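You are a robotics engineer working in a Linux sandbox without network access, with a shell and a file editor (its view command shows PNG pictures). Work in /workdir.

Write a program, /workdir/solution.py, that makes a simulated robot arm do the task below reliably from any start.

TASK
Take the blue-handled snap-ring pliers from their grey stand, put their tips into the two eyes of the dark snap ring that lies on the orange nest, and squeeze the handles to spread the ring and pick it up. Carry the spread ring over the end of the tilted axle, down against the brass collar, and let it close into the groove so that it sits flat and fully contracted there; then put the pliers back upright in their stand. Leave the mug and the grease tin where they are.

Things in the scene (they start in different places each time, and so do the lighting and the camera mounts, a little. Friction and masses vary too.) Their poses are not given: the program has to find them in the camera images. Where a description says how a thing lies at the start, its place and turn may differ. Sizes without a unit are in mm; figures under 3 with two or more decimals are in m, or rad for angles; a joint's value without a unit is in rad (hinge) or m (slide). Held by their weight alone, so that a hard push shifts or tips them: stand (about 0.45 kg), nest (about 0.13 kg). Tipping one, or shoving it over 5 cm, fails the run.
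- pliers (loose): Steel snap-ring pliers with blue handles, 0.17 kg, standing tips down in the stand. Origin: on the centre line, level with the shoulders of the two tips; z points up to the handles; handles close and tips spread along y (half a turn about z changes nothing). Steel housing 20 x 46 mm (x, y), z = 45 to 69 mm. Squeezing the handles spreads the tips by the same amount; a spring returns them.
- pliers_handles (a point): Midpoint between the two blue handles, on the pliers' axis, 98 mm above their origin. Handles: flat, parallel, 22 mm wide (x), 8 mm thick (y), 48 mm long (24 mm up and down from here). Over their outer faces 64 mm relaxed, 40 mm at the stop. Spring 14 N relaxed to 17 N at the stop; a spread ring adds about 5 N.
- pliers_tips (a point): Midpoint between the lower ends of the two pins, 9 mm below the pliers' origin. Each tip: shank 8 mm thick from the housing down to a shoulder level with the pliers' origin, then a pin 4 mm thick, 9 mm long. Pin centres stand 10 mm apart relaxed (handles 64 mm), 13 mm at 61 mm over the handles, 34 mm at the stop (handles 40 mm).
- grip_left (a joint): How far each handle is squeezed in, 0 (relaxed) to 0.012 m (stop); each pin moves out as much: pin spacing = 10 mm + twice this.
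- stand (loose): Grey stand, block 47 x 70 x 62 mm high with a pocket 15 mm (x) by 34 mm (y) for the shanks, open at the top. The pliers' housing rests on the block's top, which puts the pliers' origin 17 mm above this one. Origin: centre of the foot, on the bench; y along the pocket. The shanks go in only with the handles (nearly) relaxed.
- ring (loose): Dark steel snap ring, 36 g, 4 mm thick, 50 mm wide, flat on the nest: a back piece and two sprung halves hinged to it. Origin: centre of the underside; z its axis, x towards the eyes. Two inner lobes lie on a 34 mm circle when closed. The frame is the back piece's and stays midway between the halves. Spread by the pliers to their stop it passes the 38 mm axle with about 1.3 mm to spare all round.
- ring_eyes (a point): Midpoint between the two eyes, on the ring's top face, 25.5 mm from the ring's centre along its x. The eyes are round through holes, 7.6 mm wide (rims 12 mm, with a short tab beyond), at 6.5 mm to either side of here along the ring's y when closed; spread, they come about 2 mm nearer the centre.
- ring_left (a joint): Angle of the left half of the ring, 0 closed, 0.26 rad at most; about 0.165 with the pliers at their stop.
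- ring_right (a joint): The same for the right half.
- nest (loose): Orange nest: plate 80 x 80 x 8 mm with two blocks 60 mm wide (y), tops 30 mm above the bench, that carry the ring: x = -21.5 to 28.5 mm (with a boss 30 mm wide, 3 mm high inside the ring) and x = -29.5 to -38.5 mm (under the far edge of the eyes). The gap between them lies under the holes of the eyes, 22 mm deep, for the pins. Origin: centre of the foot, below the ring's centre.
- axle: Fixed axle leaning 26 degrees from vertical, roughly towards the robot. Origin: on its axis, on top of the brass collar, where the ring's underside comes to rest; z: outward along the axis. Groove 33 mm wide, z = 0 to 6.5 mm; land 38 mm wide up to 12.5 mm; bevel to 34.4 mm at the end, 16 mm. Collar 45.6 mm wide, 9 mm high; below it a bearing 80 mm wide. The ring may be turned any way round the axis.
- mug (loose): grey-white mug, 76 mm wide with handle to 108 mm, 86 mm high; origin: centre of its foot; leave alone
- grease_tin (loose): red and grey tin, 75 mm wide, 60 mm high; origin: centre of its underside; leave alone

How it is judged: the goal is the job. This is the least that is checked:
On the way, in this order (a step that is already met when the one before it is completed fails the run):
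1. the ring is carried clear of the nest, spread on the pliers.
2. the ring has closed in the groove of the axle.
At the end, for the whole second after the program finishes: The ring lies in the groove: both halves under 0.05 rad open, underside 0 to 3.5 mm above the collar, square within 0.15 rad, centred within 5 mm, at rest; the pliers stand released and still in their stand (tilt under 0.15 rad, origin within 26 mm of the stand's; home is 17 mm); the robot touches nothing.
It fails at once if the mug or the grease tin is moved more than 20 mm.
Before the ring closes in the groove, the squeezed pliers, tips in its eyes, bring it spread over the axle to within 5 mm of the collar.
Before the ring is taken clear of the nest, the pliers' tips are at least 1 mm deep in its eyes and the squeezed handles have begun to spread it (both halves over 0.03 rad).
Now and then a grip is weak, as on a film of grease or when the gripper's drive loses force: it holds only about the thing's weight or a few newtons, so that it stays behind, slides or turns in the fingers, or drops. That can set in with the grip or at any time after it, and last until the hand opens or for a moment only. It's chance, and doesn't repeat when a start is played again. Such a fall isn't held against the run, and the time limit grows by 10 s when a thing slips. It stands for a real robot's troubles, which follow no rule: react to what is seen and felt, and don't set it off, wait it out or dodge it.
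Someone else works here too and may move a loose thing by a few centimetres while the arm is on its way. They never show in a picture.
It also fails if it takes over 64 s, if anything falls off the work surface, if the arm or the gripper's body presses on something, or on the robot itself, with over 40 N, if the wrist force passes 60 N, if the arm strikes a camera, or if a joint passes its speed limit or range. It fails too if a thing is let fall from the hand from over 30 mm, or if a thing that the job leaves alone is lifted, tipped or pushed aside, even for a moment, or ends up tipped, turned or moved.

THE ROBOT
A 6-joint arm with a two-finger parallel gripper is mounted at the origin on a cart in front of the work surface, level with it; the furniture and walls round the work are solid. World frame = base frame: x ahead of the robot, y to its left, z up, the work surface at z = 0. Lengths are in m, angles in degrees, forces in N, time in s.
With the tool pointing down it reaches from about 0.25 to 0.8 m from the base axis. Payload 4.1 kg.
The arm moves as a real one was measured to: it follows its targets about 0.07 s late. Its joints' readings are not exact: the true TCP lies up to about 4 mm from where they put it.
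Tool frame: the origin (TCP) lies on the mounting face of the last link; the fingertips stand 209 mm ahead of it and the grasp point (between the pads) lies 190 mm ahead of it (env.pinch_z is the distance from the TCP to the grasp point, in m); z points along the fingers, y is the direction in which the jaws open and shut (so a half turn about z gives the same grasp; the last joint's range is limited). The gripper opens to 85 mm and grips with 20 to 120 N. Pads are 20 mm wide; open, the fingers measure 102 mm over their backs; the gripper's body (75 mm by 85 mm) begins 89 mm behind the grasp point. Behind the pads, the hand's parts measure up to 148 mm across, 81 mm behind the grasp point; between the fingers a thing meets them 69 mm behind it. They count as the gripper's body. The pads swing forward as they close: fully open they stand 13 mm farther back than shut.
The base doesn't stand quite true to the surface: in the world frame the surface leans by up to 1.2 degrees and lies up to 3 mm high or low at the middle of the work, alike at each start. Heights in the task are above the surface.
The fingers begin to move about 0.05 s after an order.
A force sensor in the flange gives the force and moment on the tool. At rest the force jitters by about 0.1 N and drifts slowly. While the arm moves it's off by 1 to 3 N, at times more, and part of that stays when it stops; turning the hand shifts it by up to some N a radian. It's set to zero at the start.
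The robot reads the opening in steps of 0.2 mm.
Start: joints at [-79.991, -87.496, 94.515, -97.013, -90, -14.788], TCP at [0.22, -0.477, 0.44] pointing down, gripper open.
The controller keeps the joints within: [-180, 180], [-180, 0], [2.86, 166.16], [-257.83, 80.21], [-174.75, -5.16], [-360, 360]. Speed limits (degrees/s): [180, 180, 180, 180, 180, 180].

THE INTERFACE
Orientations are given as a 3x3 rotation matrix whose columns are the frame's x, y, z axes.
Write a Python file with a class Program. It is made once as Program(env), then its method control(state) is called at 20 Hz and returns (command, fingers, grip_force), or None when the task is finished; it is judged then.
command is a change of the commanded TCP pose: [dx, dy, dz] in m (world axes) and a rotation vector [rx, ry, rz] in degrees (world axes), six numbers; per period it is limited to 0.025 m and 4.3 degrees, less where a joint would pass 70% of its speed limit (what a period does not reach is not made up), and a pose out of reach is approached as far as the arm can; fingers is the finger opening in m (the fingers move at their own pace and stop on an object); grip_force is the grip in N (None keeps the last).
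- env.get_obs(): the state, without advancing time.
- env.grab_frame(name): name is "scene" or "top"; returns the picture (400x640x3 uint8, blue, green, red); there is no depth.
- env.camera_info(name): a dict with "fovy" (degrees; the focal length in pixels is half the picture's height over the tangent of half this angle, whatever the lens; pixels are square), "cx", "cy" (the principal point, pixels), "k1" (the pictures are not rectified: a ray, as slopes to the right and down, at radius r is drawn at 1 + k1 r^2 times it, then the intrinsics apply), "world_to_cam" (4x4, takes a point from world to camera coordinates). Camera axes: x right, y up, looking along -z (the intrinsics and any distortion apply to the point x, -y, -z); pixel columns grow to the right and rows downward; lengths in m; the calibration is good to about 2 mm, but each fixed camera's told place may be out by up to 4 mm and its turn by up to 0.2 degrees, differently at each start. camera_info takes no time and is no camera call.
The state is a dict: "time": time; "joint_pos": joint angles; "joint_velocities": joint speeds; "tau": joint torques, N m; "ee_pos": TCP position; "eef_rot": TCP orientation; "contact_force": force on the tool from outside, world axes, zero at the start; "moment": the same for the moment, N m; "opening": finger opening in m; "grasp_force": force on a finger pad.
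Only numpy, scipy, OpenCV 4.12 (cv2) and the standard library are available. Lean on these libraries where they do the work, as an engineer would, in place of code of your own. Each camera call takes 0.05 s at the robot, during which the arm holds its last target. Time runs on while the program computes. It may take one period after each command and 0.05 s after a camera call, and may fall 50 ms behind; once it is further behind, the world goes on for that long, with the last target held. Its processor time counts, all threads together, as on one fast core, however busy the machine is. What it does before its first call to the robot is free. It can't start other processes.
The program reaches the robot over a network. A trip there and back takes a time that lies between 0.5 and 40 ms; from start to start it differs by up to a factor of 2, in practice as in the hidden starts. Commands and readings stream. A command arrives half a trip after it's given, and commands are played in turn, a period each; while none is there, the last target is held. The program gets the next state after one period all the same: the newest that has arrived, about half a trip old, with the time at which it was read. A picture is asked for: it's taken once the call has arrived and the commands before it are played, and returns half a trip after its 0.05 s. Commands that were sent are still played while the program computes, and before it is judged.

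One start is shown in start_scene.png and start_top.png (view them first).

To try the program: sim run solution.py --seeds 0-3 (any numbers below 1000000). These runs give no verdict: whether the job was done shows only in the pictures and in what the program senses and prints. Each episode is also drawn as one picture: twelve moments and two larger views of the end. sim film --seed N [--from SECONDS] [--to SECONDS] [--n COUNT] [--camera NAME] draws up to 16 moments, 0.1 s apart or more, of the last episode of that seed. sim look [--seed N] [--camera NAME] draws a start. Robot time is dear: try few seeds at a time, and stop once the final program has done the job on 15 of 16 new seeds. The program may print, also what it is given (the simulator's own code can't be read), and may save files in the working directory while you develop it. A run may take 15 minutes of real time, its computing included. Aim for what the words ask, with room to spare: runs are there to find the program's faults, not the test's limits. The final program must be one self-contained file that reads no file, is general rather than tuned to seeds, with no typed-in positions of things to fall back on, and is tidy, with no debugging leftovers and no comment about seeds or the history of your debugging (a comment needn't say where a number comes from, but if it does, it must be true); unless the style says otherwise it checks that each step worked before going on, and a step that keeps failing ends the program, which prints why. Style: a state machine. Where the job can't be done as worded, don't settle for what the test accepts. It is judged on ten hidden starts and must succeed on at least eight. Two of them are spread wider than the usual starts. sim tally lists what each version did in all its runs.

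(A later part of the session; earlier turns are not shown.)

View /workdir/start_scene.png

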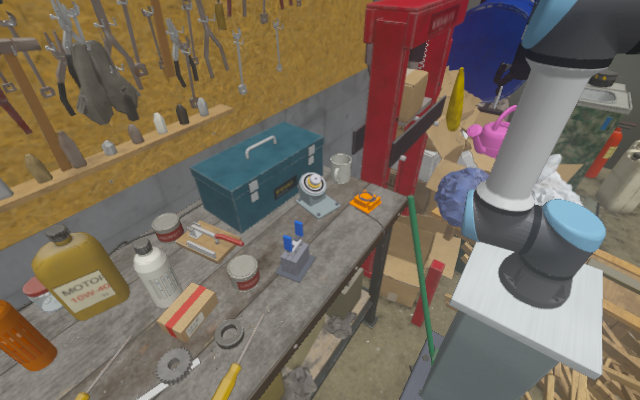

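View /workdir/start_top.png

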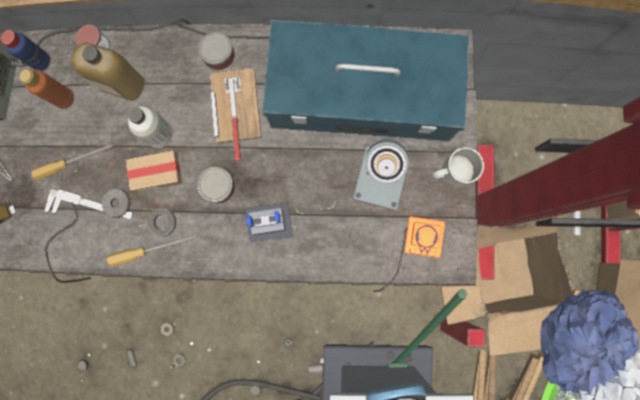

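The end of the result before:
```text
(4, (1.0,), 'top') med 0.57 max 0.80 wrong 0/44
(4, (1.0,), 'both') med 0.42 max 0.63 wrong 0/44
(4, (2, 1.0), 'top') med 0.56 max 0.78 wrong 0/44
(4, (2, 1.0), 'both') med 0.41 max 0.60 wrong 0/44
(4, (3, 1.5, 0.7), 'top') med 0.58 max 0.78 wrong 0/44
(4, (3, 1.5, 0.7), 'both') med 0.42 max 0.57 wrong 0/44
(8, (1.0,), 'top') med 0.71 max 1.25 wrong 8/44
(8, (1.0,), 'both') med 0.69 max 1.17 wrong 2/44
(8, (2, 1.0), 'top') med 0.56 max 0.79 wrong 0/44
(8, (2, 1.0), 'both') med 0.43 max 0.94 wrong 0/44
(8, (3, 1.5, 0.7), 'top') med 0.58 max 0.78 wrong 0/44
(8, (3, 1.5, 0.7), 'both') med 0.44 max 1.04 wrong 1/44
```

```bash
cd /workdir && rm data/rx.pkl; python3 - <<'E'
from ed import *
edit('''blurs=(1.0,)).misfit
        self.place_nest(min((nest @ turn(Z, i * np.pi / 2) for i in range(4)), key=misfit))
''','''blurs=(2, 1)).misfit
        candidates = [nest @ turn(Z, i * np.pi / 2) for i in range(4)]
        misfits = [misfit(candidate) for candidate in candidates]
        if min(misfits) > 0.95 * sorted(misfits)[1]:
            raise Failure("cannot tell which way the ring's eyes point")
        self.place_nest(candidates[np.argmin(misfits)])
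''','self.sight(view, group, nearer)','self.sight(view, group, nearer, blurs=WIDE_BLURS)')
E
python3 t12.py | sed 's/\[[^]]*\] err \[[^]]*\]//g'; sim run solution.py --seeds 103,200-206 | grep -v -e drawn -e printed
```

```text
0 |  mis 9 d 0.0 |  mis 7 d 0.2 |  mis 11 d 0.2 
0a |  mis 9 d 0.0 |  mis 7 d 0.2 |  mis 11 d 0.2 
1 |  mis 10 d 0.0 |  mis 7 d 0.2 |  mis 12 d 0.1 
10 |  mis 9 d 0.0 |  mis 7 d 0.2 |  mis 11 d 0.2 
103 |  mis 11 d 0.0 |  mis 8 d 0.4 |  mis 13 d 0.3 
11 |  mis 8 d 0.0 |  mis 6 d 0.2 |  mis 9 d 0.2 
12 |  mis 12 d 0.0 |  mis 9 d 0.1 |  mis 14 d 0.2 
13 |  mis 9 d 0.0 |  mis 6 d 0.2 |  mis 10 d 0.1 
14 |  mis 9 d 0.0 |  mis 7 d 0.1 |  mis 11 d 0.2 
15 |  mis 11 d 0.0 |  mis 8 d 0.2 |  mis 14 d 0.2 
16 |  mis 12 d 0.0 |  mis 9 d 0.2 |  mis 15 d 0.1 
17 |  mis 9 d 0.0 |  mis 7 d 0.2 |  mis 11 d 0.2 
18 |  mis 10 d 0.0 |  mis 7 d 0.1 |  mis 12 d 0.2 
19 |  mis 9 d 0.0 |  mis 6 d 0.1 |  mis 10 d 0.1 
1a |  mis 10 d 0.0 |  mis 7 d 0.2 |  mis 12 d 0.1 
2 |  mis 9 d 0.0 |  mis 7 d 0.4 |  mis 10 d 0.2 
20 |  mis 9 d 0.0 |  mis 6 d 0.1 |  mis 10 d 0.2 
2a |  mis 9 d 0.0 |  mis 7 d 0.4 |  mis 10 d 0.2 
3 |  mis 10 d 0.0 |  mis 8 d 0.3 |  mis 13 d 0.2 
4 |  mis 10 d 0.0 |  mis 7 d 0.1 |  mis 12 d 0.1 
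5 |  mis 13 d 0.0 |  mis 9 d 0.2 |  mis 15 d 0.4 
6 |  mis 11 d 0.0 |  mis 8 d 0.1 |  mis 13 d 0.1 
7 |  mis 18 d 0.0 |  mis 13 d 0.2 |  mis 21 d 0.2 
8 |  mis 11 d 0.0 |  mis 8 d 0.2 |  mis 13 d 0.4 
9 |  mis 12 d 0.0 |  mis 9 d 0.7 |  mis 14 d 0.2 
cal |  mis 9 d 0.0 |  mis 7 d 0.4 |  mis 10 d 0.2 
seed 103: ran (33.85 s, 2.92 s of it while the program computed)
  peaks (forces smoothed over 0.04 s; joint_speed as a share of its limit): {'wrist_N': 7.49, 'joint_speed': 0.53}
    Done: the ring is in the groove and the pliers are back in their stand
seed 200: ran (33.4 s, 2.88 s of it while the program computed)
  peaks (forces smoothed over 0.04 s; joint_speed as a share of its limit): {'wrist_N': 10.04, 'joint_speed': 0.54}
    Done: the ring is in the groove and the pliers are back in their stand
seed 201: ran (33.32 s, 2.95 s of it while the program computed)
  peaks (forces smoothed over 0.04 s; joint_speed as a share of its limit): {'wrist_N': 7.32, 'joint_speed': 0.54}
    Done: the ring is in the groove and the pliers are back in their stand
seed 202: ran (33.06 s, 2.88 s of it while the program computed)
  peaks (forces smoothed over 0.04 s; joint_speed as a share of its limit): {'wrist_N': 8.51, 'joint_speed': 0.54}
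    Done: the ring is in the groove and the pliers are back in their stand
seed 203: ran (34.09 s, 2.87 s of it while the program computed)
  peaks (forces smoothed over 0.04 s; joint_speed as a share of its limit): {'wrist_N': 5.17, 'joint_speed': 0.53}
    Done: the ring is in the groove and the pliers are back in their stand
seed 204: ran (33.84 s, 3.07 s of it while the program computed)
  peaks (forces smoothed over 0.04 s; joint_speed as a share of its limit): {'wrist_N': 6.3, 'joint_speed': 0.56}
    Done: the ring is in the groove and the pliers are back in their stand
seed 205: ran (37.26 s, 2.98 s of it while the program computed)
  peaks (forces smoothed over 0.04 s; joint_speed as a share of its limit): {'wrist_N': 9.0, 'joint_speed': 0.55}
    Done: the ring is in the groove and the pliers are back in their stand
seed 206: ran (32.6 s, 2.67 s of it while the program computed)
  peaks (forces smoothed over 0.04 s; joint_speed as a share of its limit): {'wrist_N': 7.15, 'joint_speed': 0.53}
    Done: the ring is in the groove and the pliers are back in their stand
8 run
```

```bash
cd /workdir && sim run solution.py --seeds 207-215 | grep -v -e drawn -e printed; sim tally | tail -7
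python3 - <<'E'
import glob,cv2,numpy as np,os
for n,ss in enumerate((range(200,208),range(208,216))):
    T=[]
    for s in ss:
        im=cv2.imread(max(glob.glob(f'pics/film_*_{s}.png'),key=os.path.getmtime))[675:]
        t=cv2.resize(np.hstack([im[115:295,190:390],im[150:330,780:980]]),None,fx=2.4,fy=2.4,interpolation=cv2.INTER_CUBIC);cv2.putText(t,str(s),(4,20),0,.7,(0,0,255),2);T.append(t)
    cv2.imwrite(f'pics/e{n}.png',np.vstack([np.hstack(T[i:i+2]) for i in range(0,8,2)]))
E
```

View /workdir/pics/e0.png

View /workdir/pics/e1.png

```text
seed 207: ran (33.21 s, 3.08 s of it while the program computed)
  peaks (forces smoothed over 0.04 s; joint_speed as a share of its limit): {'wrist_N': 7.85, 'joint_speed': 0.55}
    Done: the ring is in the groove and the pliers are back in their stand
seed 208: ran (33.41 s, 2.98 s of it while the program computed)
  peaks (forces smoothed over 0.04 s; joint_speed as a share of its limit): {'wrist_N': 9.9, 'joint_speed': 0.56}
    Done: the ring is in the groove and the pliers are back in their stand
seed 209: ran (33.25 s, 3.08 s of it while the program computed)
  peaks (forces smoothed over 0.04 s; joint_speed as a share of its limit): {'wrist_N': 7.73, 'joint_speed': 0.54}
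    Done: the ring is in the groove and the pliers are back in their stand
seed 210: ran (32.47 s, 2.54 s of it while the program computed)
  peaks (forces smoothed over 0.04 s; joint_speed as a share of its limit): {'wrist_N': 11.13, 'joint_speed': 0.54}
    Done: the ring is in the groove and the pliers are back in their stand
seed 211: ran (33.51 s, 2.79 s of it while the program computed)
  peaks (forces smoothed over 0.04 s; joint_speed as a share of its limit): {'wrist_N': 8.86, 'joint_speed': 0.53}
    Done: the ring is in the groove and the pliers are back in their stand
seed 212: ran (33.28 s, 2.81 s of it while the program computed)
  peaks (forces smoothed over 0.04 s; joint_speed as a share of its limit): {'wrist_N': 9.57, 'joint_speed': 0.47}
    Done: the ring is in the groove and the pliers are back in their stand
seed 213: ran (33.79 s, 2.98 s of it while the program computed)
  peaks (forces smoothed over 0.04 s; joint_speed as a share of its limit): {'wrist_N': 7.74, 'joint_speed': 0.54}
    Done: the ring is in the groove and the pliers are back in their stand
seed 214: ran (33.18 s, 3.06 s of it while the program computed)
  peaks (forces smoothed over 0.04 s; joint_speed as a share of its limit): {'wrist_N': 8.38, 'joint_speed': 0.55}
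    Done: the ring is in the groove and the pliers are back in their stand
seed 215: ran (33.77 s, 3.04 s of it while the program computed)
  peaks (forces smoothed over 0.04 s; joint_speed as a share of its limit): {'wrist_N': 7.37, 'joint_speed': 0.55}
    Done: the ring is in the groove and the pliers are back in their stand
9 run
version 10, dev.py: 5 runs, on seeds 2,7-8,12,14; peak wrist force 61 N, highest fall 710 mm, largest shift of a thing to be left alone 0 mm
version 11, dev.py: 4 runs, on seeds 7-8,12-13; peak wrist force 21 N, highest fall 79 mm, largest shift of a thing to be left alone 0 mm
version 12, dev.py: 2 runs, on seeds 8,13; peak wrist force 25 N, highest fall 3 mm, largest shift of a thing to be left alone 0 mm
version 13, dev.py: 3 runs, on seeds 8,11,13; peak wrist force 11 N, highest fall 69 mm, largest shift of a thing to be left alone 0 mm
version 14, solution.py: 8 runs, on seeds 100-107; peak wrist force 10 N, highest fall 0 mm, largest shift of a thing to be left alone 0 mm
version 15, dev.py: 1 runs, on seeds 103; peak wrist force 5 N, highest fall 0 mm, largest shift of a thing to be left alone 0 mm
version 16, solution.py as it stands: 17 runs, on seeds 103,200-215; peak wrist force 11 N, highest fall 0 mm, largest shift of a thing to be left alone 0 mm
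```

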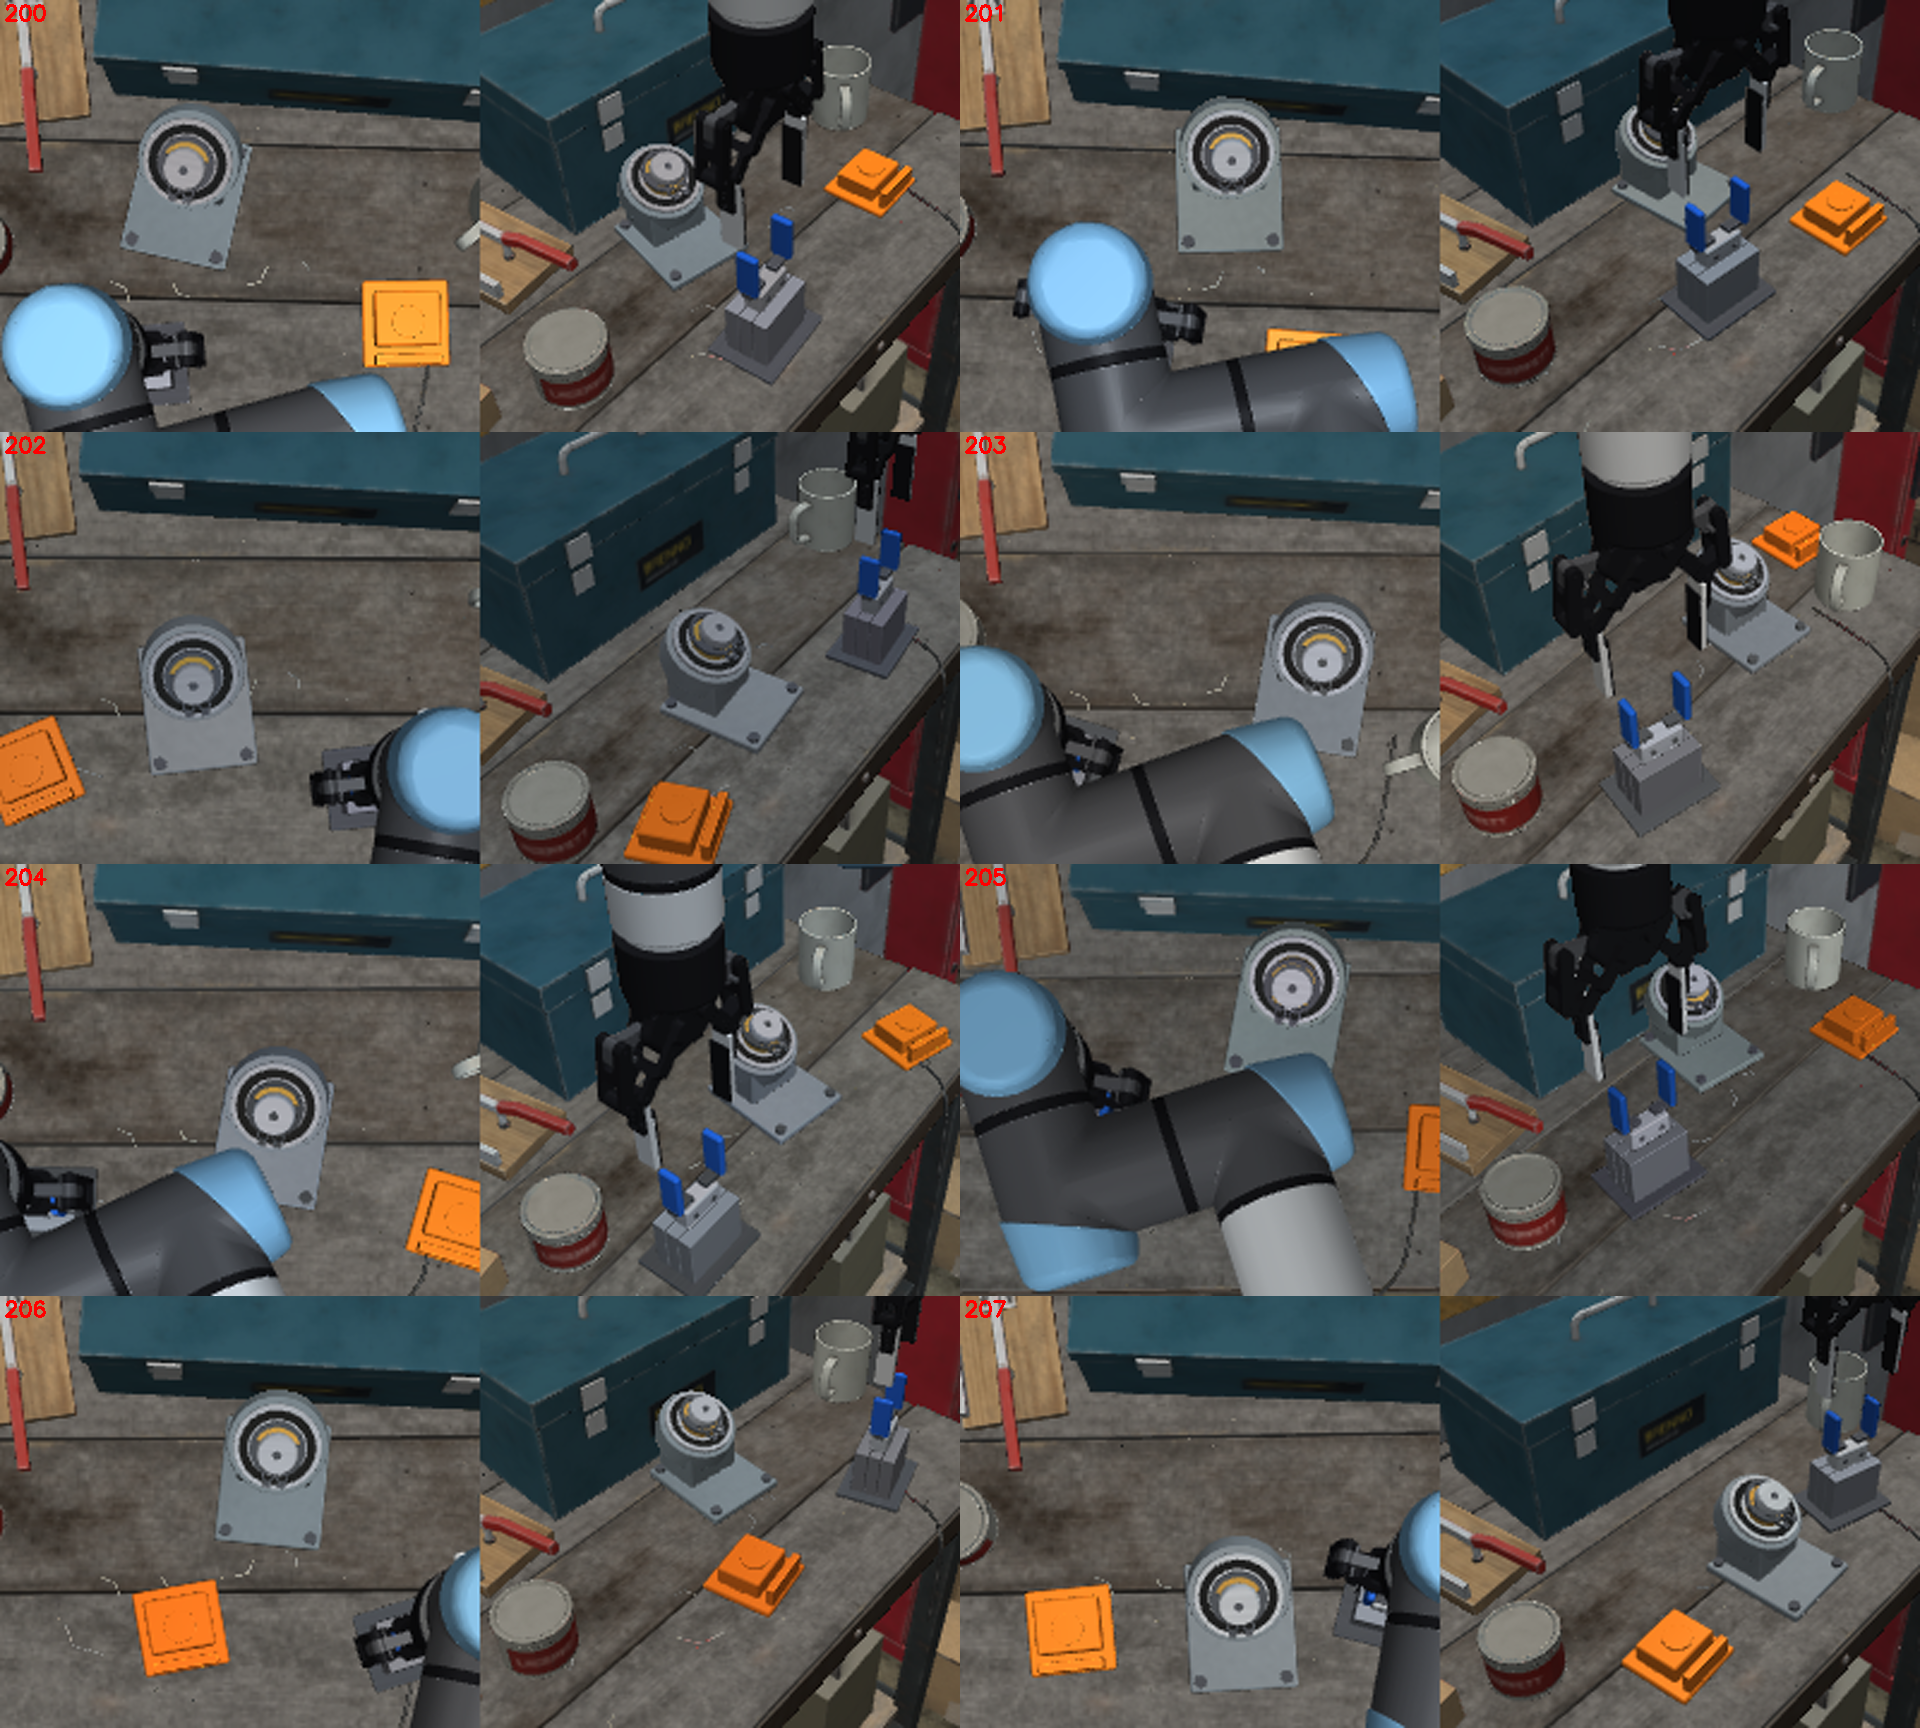

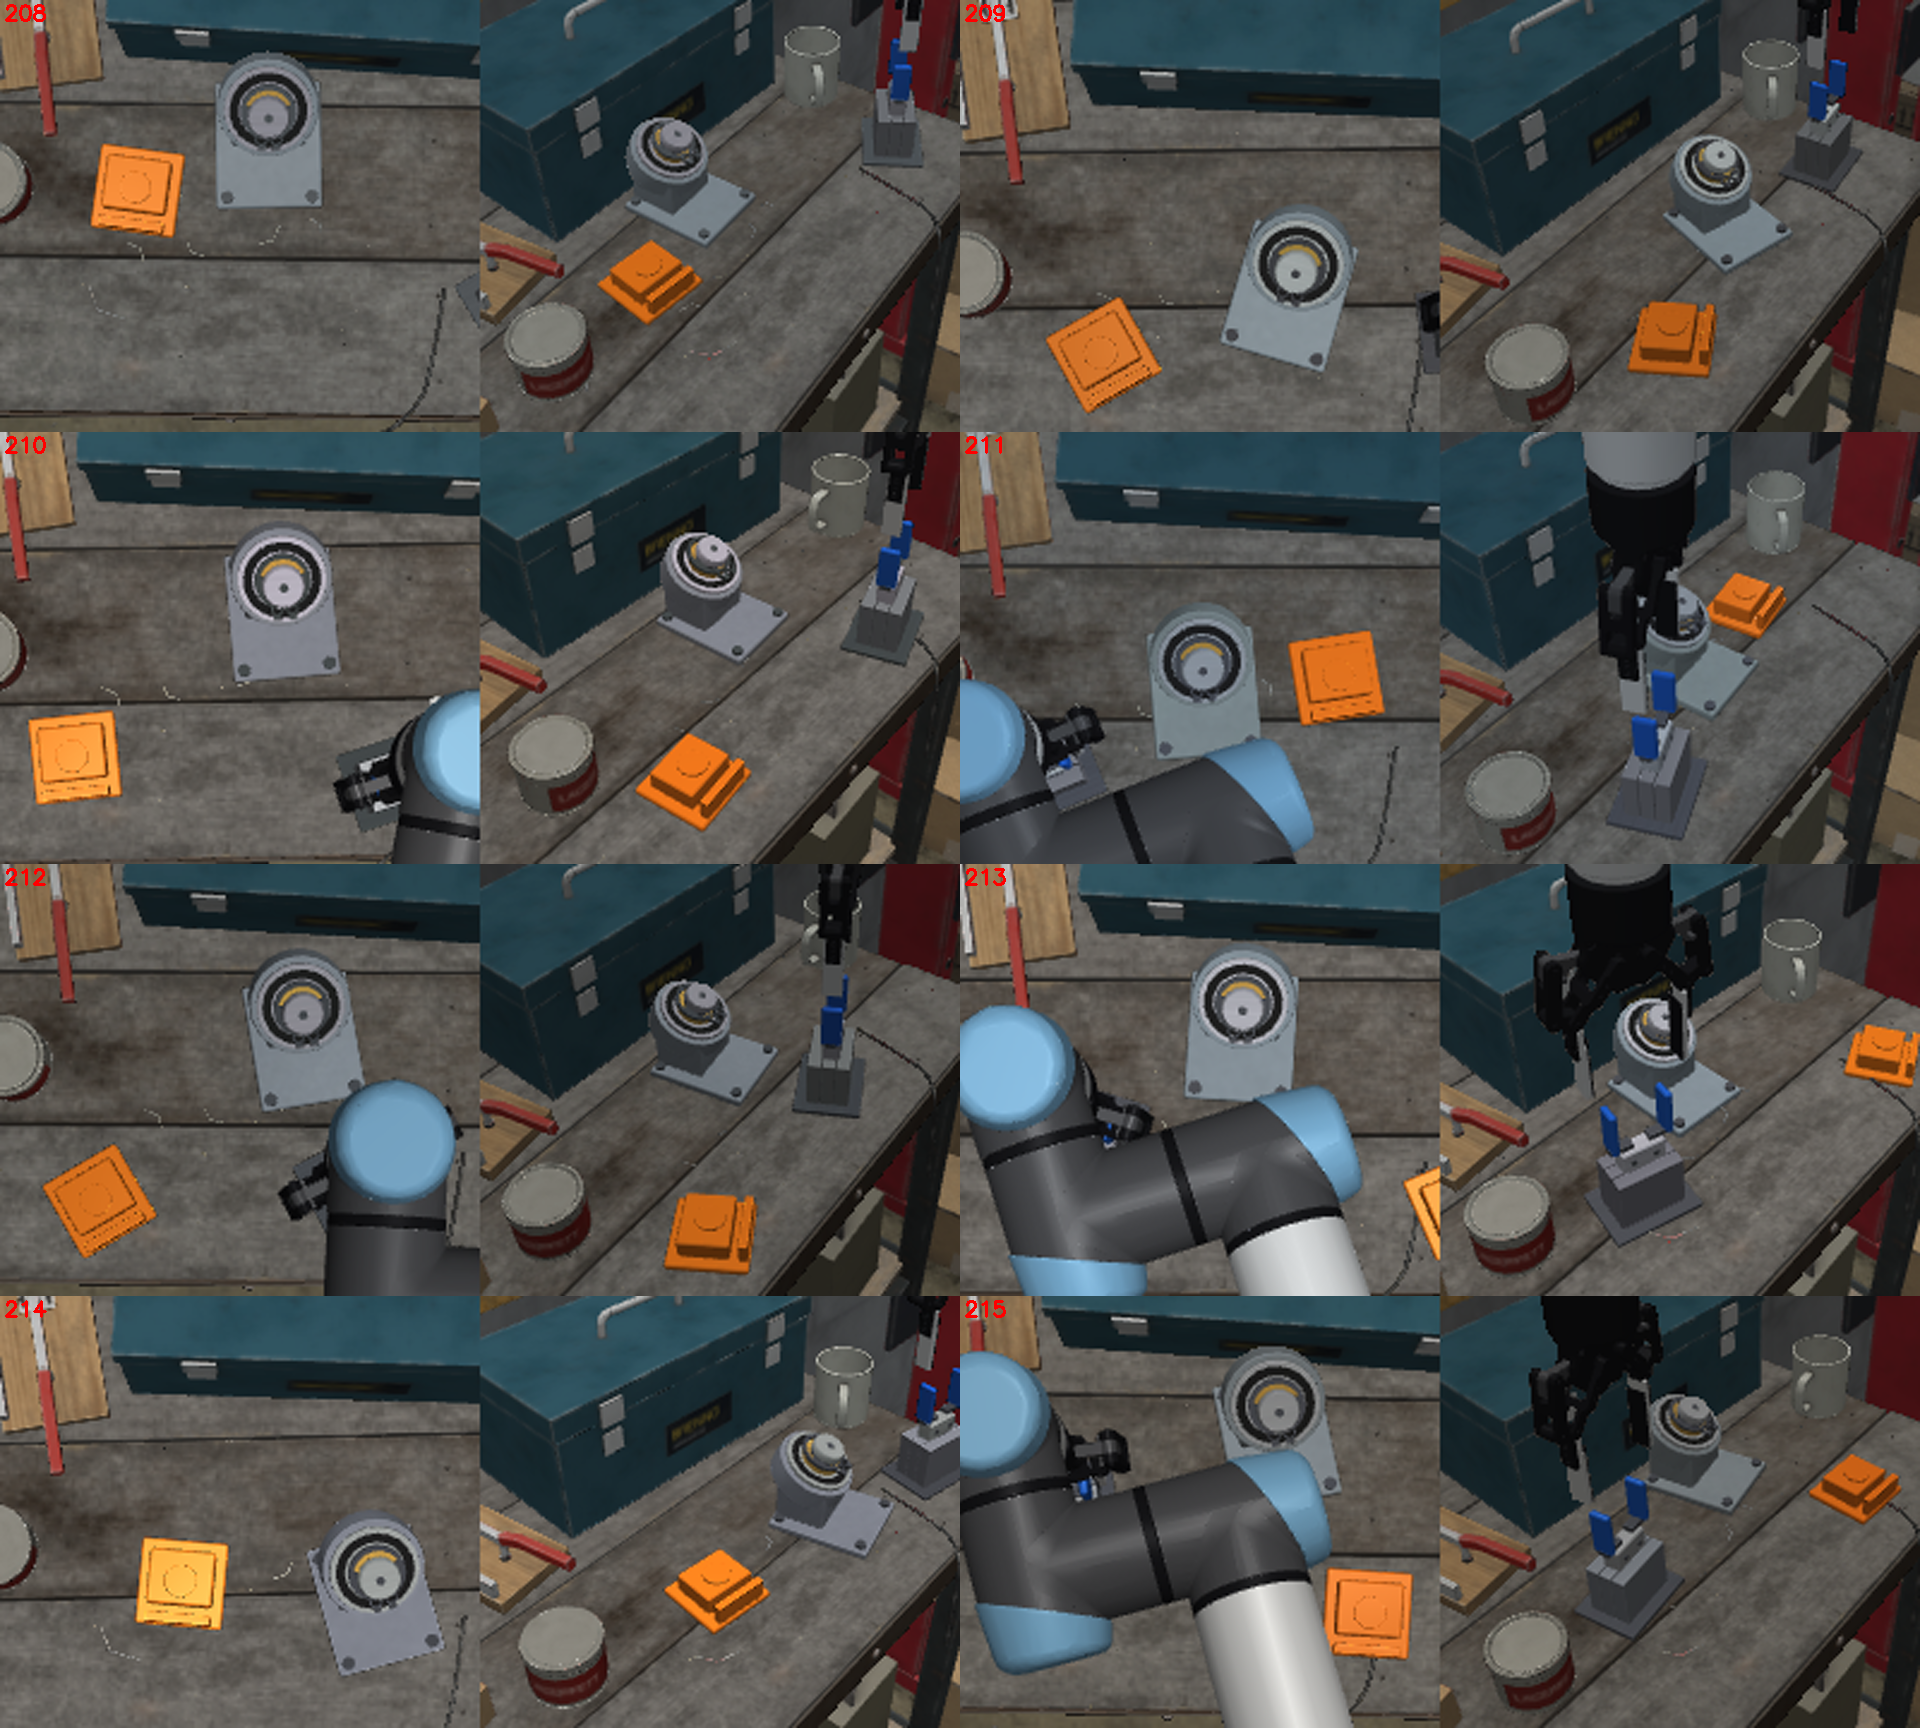

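```bash
cd /workdir && python3 - <<'E'
import glob,cv2,numpy as np,os
T=[]
for s,(x,y),(u,v) in((204,(273,1108-864),(765-480,1040-864)),(205,(1292-960,982-864),(1687-1440,992-864)),(206,(277,1448-1296),(697-480,1423-1296))):
    im=cv2.imread(max(glob.glob(f'pics/film_*_{s}.png'),key=os.path.getmtime))[675:]
    c=lambda a,b:cv2.resize(im[b-25:b+25,a-25:a+25],None,fx=9,fy=9,interpolation=cv2.INTER_CUBIC)
    T.append(np.vstack([c(190+int(x/2.4),115+int(y/2.4)),c(780+int(u/2.4),150+int(v/2.4))]))
cv2.imwrite('pics/z2.png',np.hstack(T))
E
python3 go.py 205; python3 show.py 205 b;  python3 show.py 205 f 19 31 | awk 'NR%3==0' | grep -e seat -e release| cut -c1-120; for s in 15 16 17 18; do python3 show.py $s b | grep -o 'seat_ring.*park'; done; python3 ends.py 205 13 17
```

View /workdir/pics/z2.png

View /workdir/pics/z.png

```text
seed 205: ran (37.76 s, 3.37 s of it while the program computed)
  peaks (forces smoothed over 0.04 s; joint_speed as a share of its limit): {'wrist_N': 8.94, 'joint_speed': 0.55}
    Done: the ring is in the groove and the pliers are back in their stand
seed 205 drawn, picture: /workdir/pics/film_86_205.png
1 run
205 : survey@0.0 approach_pliers@1.0 reach_for_pliers@4.3 take_pliers@5.5 inspect_pliers@7.4 approach_ring@9.1 enter_eyes@11.4 (T 26.29 0. 3.99) spread_ring@14.1 inspect_ring@15.2 seat_ring@18.8 (T 0.63 0.04 -3.22) release_ring@22.6 park_pliers@25.5 (T -0.06 0.12 60.53) park_pliers@30.0 (T -0.41 0.14 17.08) let_go@34.5 
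    36.3 END bench [550.   160.     3.14  -0.96   0.33  -0.  ] joints [ 0.13  0.03  0.01 -0.01  0.09  0.  ] mount [117.22 -39.38  -0.35]
seat_ring 19.57 [525.09 152.02 363.36] [-0.9 -0.  -1.5] [ 0.23  0.89 -0.02] 36.0 36.7 38.7
seat_ring 19.73 [526.81 151.63 360.2 ] [ 0.1  0.5 -1.6] [ 0.23  0.89 -0.03] 36.0 36.7 38.7
seat_ring 19.88 [526.86 151.63 360.22] [-0.1  0.6 -1.5] [ 0.23  0.9  -0.02] 36.0 36.7 38.7
seat_ring 20.02 [527.   151.61 359.96] [ 0.   1.2 -1.1] [ 0.24  0.9  -0.02] 36.0 36.7 38.7
seat_ring 20.18 [527.55 151.47 358.76] [-0.1  0.7 -1. ] [ 0.25  0.91 -0.03] 36.0 36.7 38.7
seat_ring 20.32 [528.12 151.35 357.56] [-0.3  0.9 -1.1] [ 0.25  0.91 -0.02] 36.0 36.7 38.7
seat_ring 20.48 [528.69 151.22 356.36] [-0.1  1.  -1. ] [ 0.25  0.91 -0.02] 36.0 36.7 38.7
seat_ring 20.62 [529.26 151.09 355.16] [-0.6  0.6 -1.1] [ 0.25  0.91 -0.01] 36.0 36.7 38.7
seat_ring 20.77 [529.82 150.96 353.96] [-0.5  0.6 -1.2] [ 0.23  0.9  -0.01] 36.0 36.7 38.7
seat_ring 20.93 [530.39 150.83 352.76] [-0.4  0.8 -0.9] [ 0.24  0.9  -0.02] 36.0 36.7 38.7
seat_ring 21.07 [530.96 150.7  351.56] [-0.6  0.5 -1.2] [ 0.24  0.9  -0.02] 36.0 36.7 38.7
seat_ring 21.23 [531.52 150.57 350.36] [-0.4  1.  -1.4] [ 0.24  0.91 -0.01] 36.0 36.7 38.7
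seat_ring 21.38 [532.09 150.45 349.16] [-0.6  0.7 -1.9] [ 0.24  0.89 -0.02] 36.0 36.7 38.7
seat_ring 21.52 [532.66 150.31 347.96] [-0.1  0.8 -1.6] [ 0.24  0.91 -0.01] 36.0 36.7 38.7
seat_ring 21.68 [533.23 150.19 346.76] [ 0.3  0.5 -1.4] [ 0.24  0.91 -0.03] 36.0 36.7 38.7
seat_ring 21.82 [533.79 150.06 345.56] [-0.6  0.6 -1.2] [ 0.25  0.94 -0.02] 36.0 36.7 38.7
seat_ring 21.98 [534.35 149.93 344.37] [-0.9  0.7 -0.8] [ 0.24  0.99 -0.03] 36.0 36.7 38.7
seat_ring 22.12 [534.88 149.82 343.2 ] [-1.7  0.4  0.9] [ 0.22  1.26 -0.06] 36.0 36.7 39.0
seat_ring 22.27 [535.26 149.7  341.98] [-2.3  0.9  0.9] [ 0.26  1.26 -0.06] 36.0 36.7 39.1
seat_ring 22.43 [535.55 149.6  340.93] [-2.8  0.9  2.7] [ 0.24  1.17 -0.06] 36.0 36.7 39.4
seat_ring 22.57 [535.41 149.63 341.14] [-1.3  1.3  0.8] [ 0.24  0.97 -0.04] 36.0 36.7 39.0
release_r 22.73 [535.3  149.66 341.33] [-0.5  0.7 -0.3] [ 0.27  0.95 -0.01] 39.6 37.3 32.6
release_r 22.88 [535.33 149.64 341.03] [-3.3  0.8  0.9] [ 0.31  1.68 -0.08] 43.2 40.9 20.4
release_r 23.02 [535.5  149.62 340.59] [-3.8  1.2  2.2] [ 0.37  1.85 -0.07] 46.8 44.3 18.9
release_r 23.18 [535.7  149.58 340.11] [-5.1  1.2  2.9] [ 0.32  2.03 -0.12] 50.3 48.0 18.2
release_r 23.32 [535.95 149.52 339.57] [-4.4  1.4  2.2] [ 0.33  1.92 -0.09] 53.9 51.6 17.6
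release_r 23.48 [536.23 149.47 339.09] [-5.1  1.7  5. ] [ 0.29  1.82 -0.09] 57.5 55.2 16.0
release_r 23.62 [536.53 149.39 338.32] [-4.3  1.3  3.8] [ 0.29  1.71 -0.08] 59.9 58.6 14.2
release_r 23.77 [536.65 149.37 337.99] [-5.1  1.3  3.3] [ 0.34  1.87 -0.07] 59.9 59.9 15.6
release_r 23.93 [536.54 149.41 338.14] [-3.   1.2  0.1] [ 0.38  1.52 -0.02] 59.9 59.9 15.3
release_r 24.07 [535.47 149.61 340.59] [ 0.2  1.2 -1.9] [ 0.23  0.91 -0.02] 59.9 59.9 14.3
release_r 24.23 [533.42 150.1  345.36] [ 0.5 -0.5 -1.4] [ 0.21  0.82 -0.03] 59.9 59.9 14.4
release_r 24.38 [531.65 150.54 349.44] [ 0.1  0.8 -1.5] [ 0.2   0.82 -0.03] 59.9 59.9 14.4
release_r 24.52 [531.11 150.68 350.67] [ 0.1  0.5 -1.6] [ 0.21  0.81 -0.03] 59.9 59.9 14.4
release_r 24.68 [531.11 150.67 350.62] [ 0.1  0.4 -1.4] [ 0.21  0.82 -0.03] 59.9 59.9 14.4
release_r 24.82 [530.34 150.8  351.44] [ 0.6  0.1 -2.5] [ 0.2   0.78 -0.03] 59.9 59.9 14.4
release_r 24.98 [521.45 152.7  362.5 ] [ 0.4  1.1 -2.9] [ 0.21  0.8  -0.03] 59.9 59.9 14.4
release_r 25.12 [506.8  155.91 381.16] [-0.6  1.4 -1.1] [ 0.21  0.84 -0.02] 59.9 59.9 14.4
release_r 25.27 [497.01 158.06 393.64] [-1.   1.4 -0.5] [ 0.22  0.86 -0.03] 59.9 59.9 14.4
release_r 25.43 [495.9  158.25 394.84] [ 0.2 -0.  -1.1] [ 0.21  0.82 -0.03] 59.9 59.9 14.4
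seat_ring@19.3 (T 0.38 -0. -2.49) release_ring@22.9 park
seat_ring@17.3 (T 0.32 -0.02 -2.45) release_ring@20.9 park
seat_ring@18.3 (T 0.42 -0.01 -2.14) release_ring@21.9 park
seat_ring@18.4 (T 0.37 0. -2.09) release_ring@22.0 park
```

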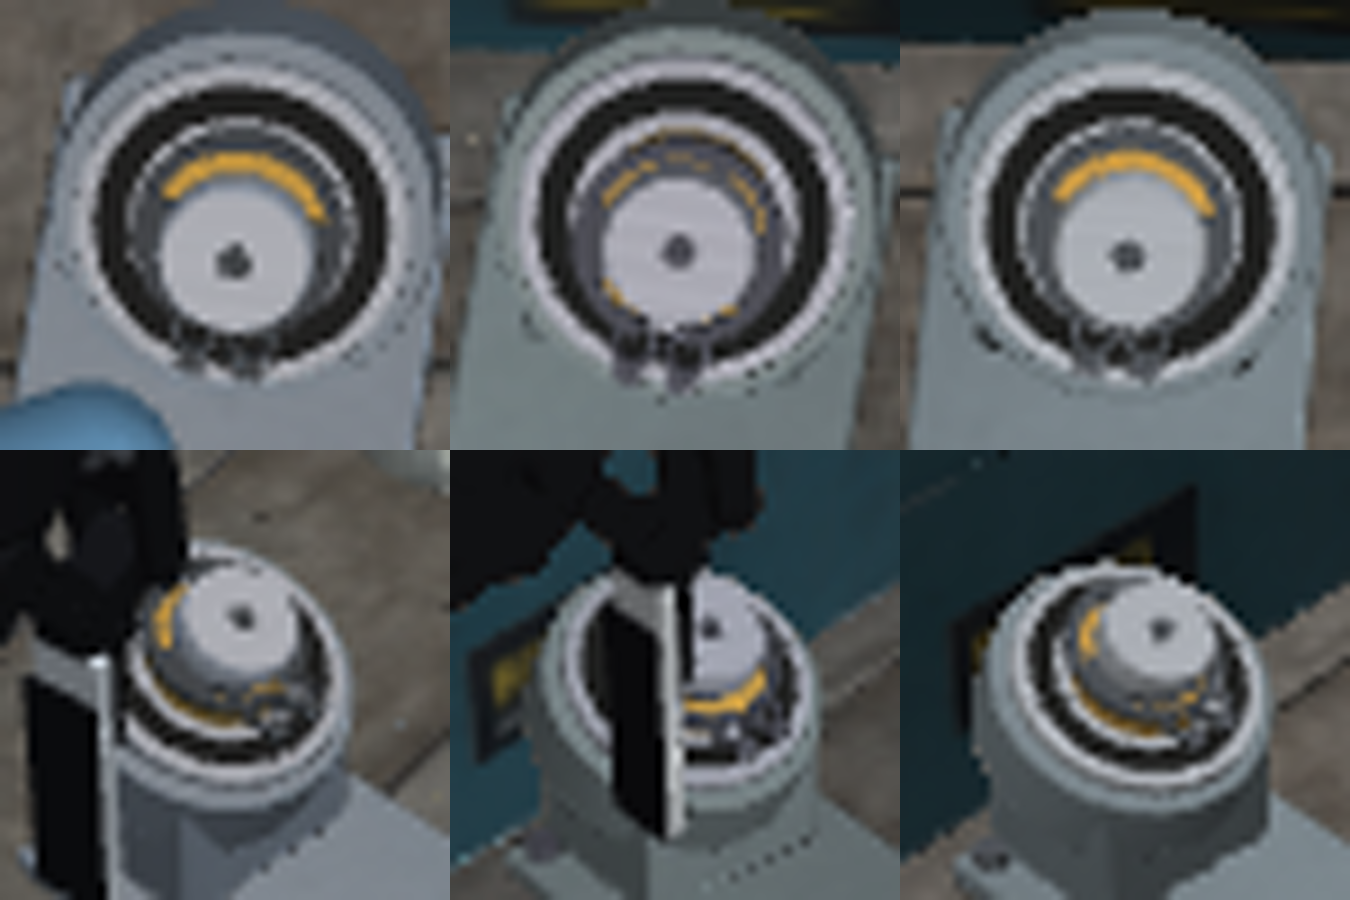

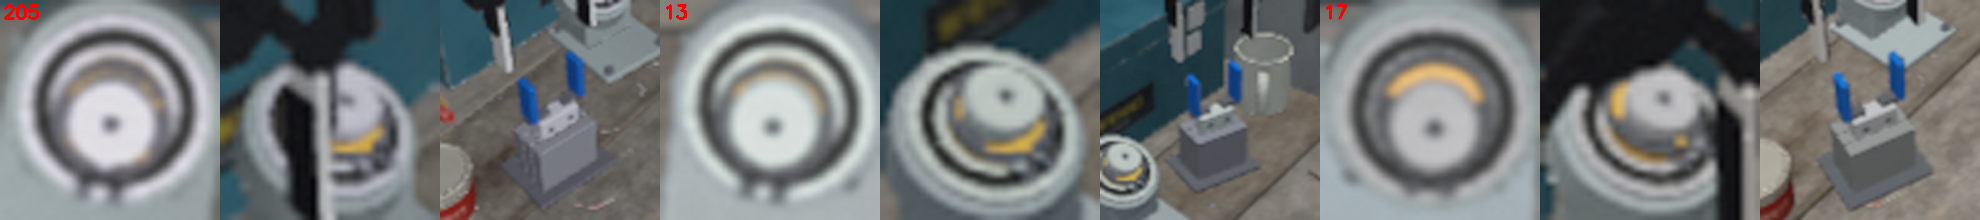

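```bash
cd /workdir && cat > t14.py <<'E'
exec(open('t12.py').read().split('for f in')[0])
for seed in(205,13,8,17,18,19,20):
    L=pickle.load(open(f'data/r{seed}.pkl','rb'));e=Env(L,1.);w=World(e,Arm(e));w.survey()
    e.p=L['pics'][-1];w.photograph('top');C=inv(w.belief['top']);M=(MOUNT,C@w.mount());A=C@w.axle()
    W=Window(w.cameras['top'],w.pictures['top'],w.backdrop('top'),[(ring_shape(0),A)],[])
    def c(x,a,t):
        cv=W.cover([M,(ring_shape(a),A@shift(x,0,abs(t)*22)@turn(Y,t))]);return ((W.seen-W.painter(cv,W.visible,W.backdrop)(cv))**2).mean()**.5
    print(seed,'misfit,x,angle,tilt',np.round(min((c(x,a,t),x,a,t) for x in np.arange(-3,7,.25) for a in(0,.02,.04,.06,.1) for t in(-.15,-.07,0,.07,.15)),2).tolist())
E
python3 t14.py; sim tally | tail -2
```

```text
205 misfit,x,angle,tilt [8.14, 2.25, 0.02, 0.07]
13 misfit,x,angle,tilt [8.95, 0.75, 0.02, -0.15]
8 misfit,x,angle,tilt [8.6, -0.25, 0.02, -0.15]
17 misfit,x,angle,tilt [6.89, -3.0, 0.06, -0.07]
18 misfit,x,angle,tilt [8.98, -3.0, 0.06, -0.07]
19 misfit,x,angle,tilt [8.13, -3.0, 0.06, -0.07]
20 misfit,x,angle,tilt [16.78, 6.25, 0.0, 0.15]
version 16, solution.py as it stands: 17 runs, on seeds 103,200-215; peak wrist force 11 N, highest fall 0 mm, largest shift of a thing to be left alone 0 mm
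version 17, dev.py: 1 runs, on seeds 205; peak wrist force 9 N, highest fall 0 mm, largest shift of a thing to be left alone 0 mm
```

```bash
cd /workdir && cat > t15.py <<'E'
exec(open('t12.py').read().split('for f in')[0])
for seed in(205,13,8,9,10,12,15,16,17,18,19,20):
    L=pickle.load(open(f'data/r{seed}.pkl','rb'))
    R=[(st['opening']*1e3,st['grasp_force']) for t,st,_,w in L['log'] if t=='release_ring'][:26]
    print(seed,' '.join('%.1f:%+.1f'%(o,f-np.interp(o+1.1,(40,64),(17,14))) for o,f in R if o>50))
T=[]
for seed in(205,17,18,19):
    L=pickle.load(open(f'data/r{seed}.pkl','rb'));e=Env(L,1.);w=World(e,Arm(e));w.survey()
    e.p=L['pics'][-1];w.photograph('top')
    g=np.arange(-40,40,.2);P=np.stack([*np.meshgrid(g,g,indexing='ij'),np.full((400,400),3.)],-1)*MM
    a=w.sample('top',w.pictures['top'],apply(w.axle(),P));b=w.sample('top',w.backdrop('top'),apply(w.axle(),P))
    o=[a,255+2*(a-b),w.sample('top',w.first_pictures['top'],apply(w.lying_ring(),P))]
    o=[x.clip(0,255).astype(np.uint8) for x in o]
    for x in o:
        cv2.circle(x,(200,200),118,(0,255,0),1)
        for s in(-1,1):cv2.circle(x,(200+s*32,327),19,(0,255,0),1);cv2.circle(x,(200+s*32,362),2,(0,0,255),-1)
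    T.append(np.vstack(o))
cv2.imwrite('pics/z.png',np.hstack(T))
E
python3 t15.py
```

View /workdir/pics/z.png

```text
205 50.3:+1.4 51.6:+2.2 52.7:+1.4 53.9:+1.3 55.2:+1.0 56.3:-2.0 57.6:-0.3 58.6:-0.3 59.9:+1.1 59.9:+1.2 59.9:+1.2 59.9:+1.2 59.9:+1.2
13 50.3:+2.5 51.6:+2.0 52.7:+2.2 53.9:+2.1 55.2:+0.3 56.3:-0.4 57.6:-0.3 58.6:-0.2 59.9:-0.1 59.9:-0.2 59.9:-0.2 59.9:-0.2 59.9:-0.2
8 50.3:+1.7 51.6:+1.7 52.7:+2.5 53.9:+3.7 55.2:+0.8 56.3:-0.1 57.6:-0.2 58.6:-0.2 59.9:-0.1 59.9:-0.0 59.9:-0.0 59.9:-0.0 59.9:-0.0
9 50.3:+2.1 51.6:+2.0 52.7:+1.8 53.9:+0.5 55.2:-0.8 56.3:-0.8 57.6:-0.9 58.6:-0.7 59.9:-0.0 59.9:-0.1 59.9:-0.1 59.9:-0.1 59.9:-0.2
10 50.3:+1.9 51.6:+1.6 52.7:+1.2 53.9:+0.2 55.2:-0.8 56.3:+1.0 57.6:-0.8 58.6:+1.0 59.9:+0.8 59.9:+1.0 59.9:+1.0 59.9:+1.1 59.9:+0.7
12 50.3:+3.0 51.6:+2.9 52.7:+2.7 53.9:+1.2 55.2:-0.0 56.3:-0.0 57.6:-0.1 58.6:-0.2 59.9:-0.0 59.9:-0.1 59.9:-0.1 59.9:-0.0 59.9:-0.0
15 50.3:+1.7 51.6:+1.5 52.7:+1.2 53.9:-0.3 55.2:-0.9 56.3:+0.0 57.6:-1.0 58.6:+0.4 59.9:-0.0 59.9:-0.0 59.9:-0.0 59.9:-0.0 59.9:-0.2
16 50.3:+1.9 51.6:+1.7 52.7:+0.9 53.9:-1.0 55.2:-1.0 56.3:-1.0 57.6:-1.0 58.6:-0.9 59.9:-0.8 59.9:-0.9 59.9:-0.9 59.9:-0.9 59.9:-0.8
17 50.3:+1.7 51.6:+1.6 52.7:+1.3 53.9:+0.2 55.2:-1.0 56.3:+0.2 57.6:-0.5 58.6:+0.2 59.9:+1.1 59.9:+1.1 59.9:+1.2 59.9:+1.2 59.9:+0.6
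18 50.3:+1.9 51.6:+1.7 52.7:+1.5 53.9:+0.5 55.2:-1.1 56.3:-1.1 57.6:-1.0 58.6:-0.8 59.9:-0.7 59.9:-0.8 59.9:-0.8 59.9:-0.8 59.9:-0.5
19 50.3:+1.9 51.6:+1.7 52.7:+1.3 53.9:+0.2 55.2:-1.1 56.3:-1.1 57.6:-1.2 58.6:-1.2 59.9:-0.9 59.9:-1.0 59.9:-0.9 59.9:-0.9 59.9:-0.6
20 50.3:+2.1 51.6:+1.9 52.7:+1.6 53.9:-0.0 55.2:-1.0 56.3:-1.0 57.6:-1.0 58.6:-1.0 59.9:-0.9 59.9:-1.0 59.9:-1.0 59.9:-1.0 59.9:-0.6
```

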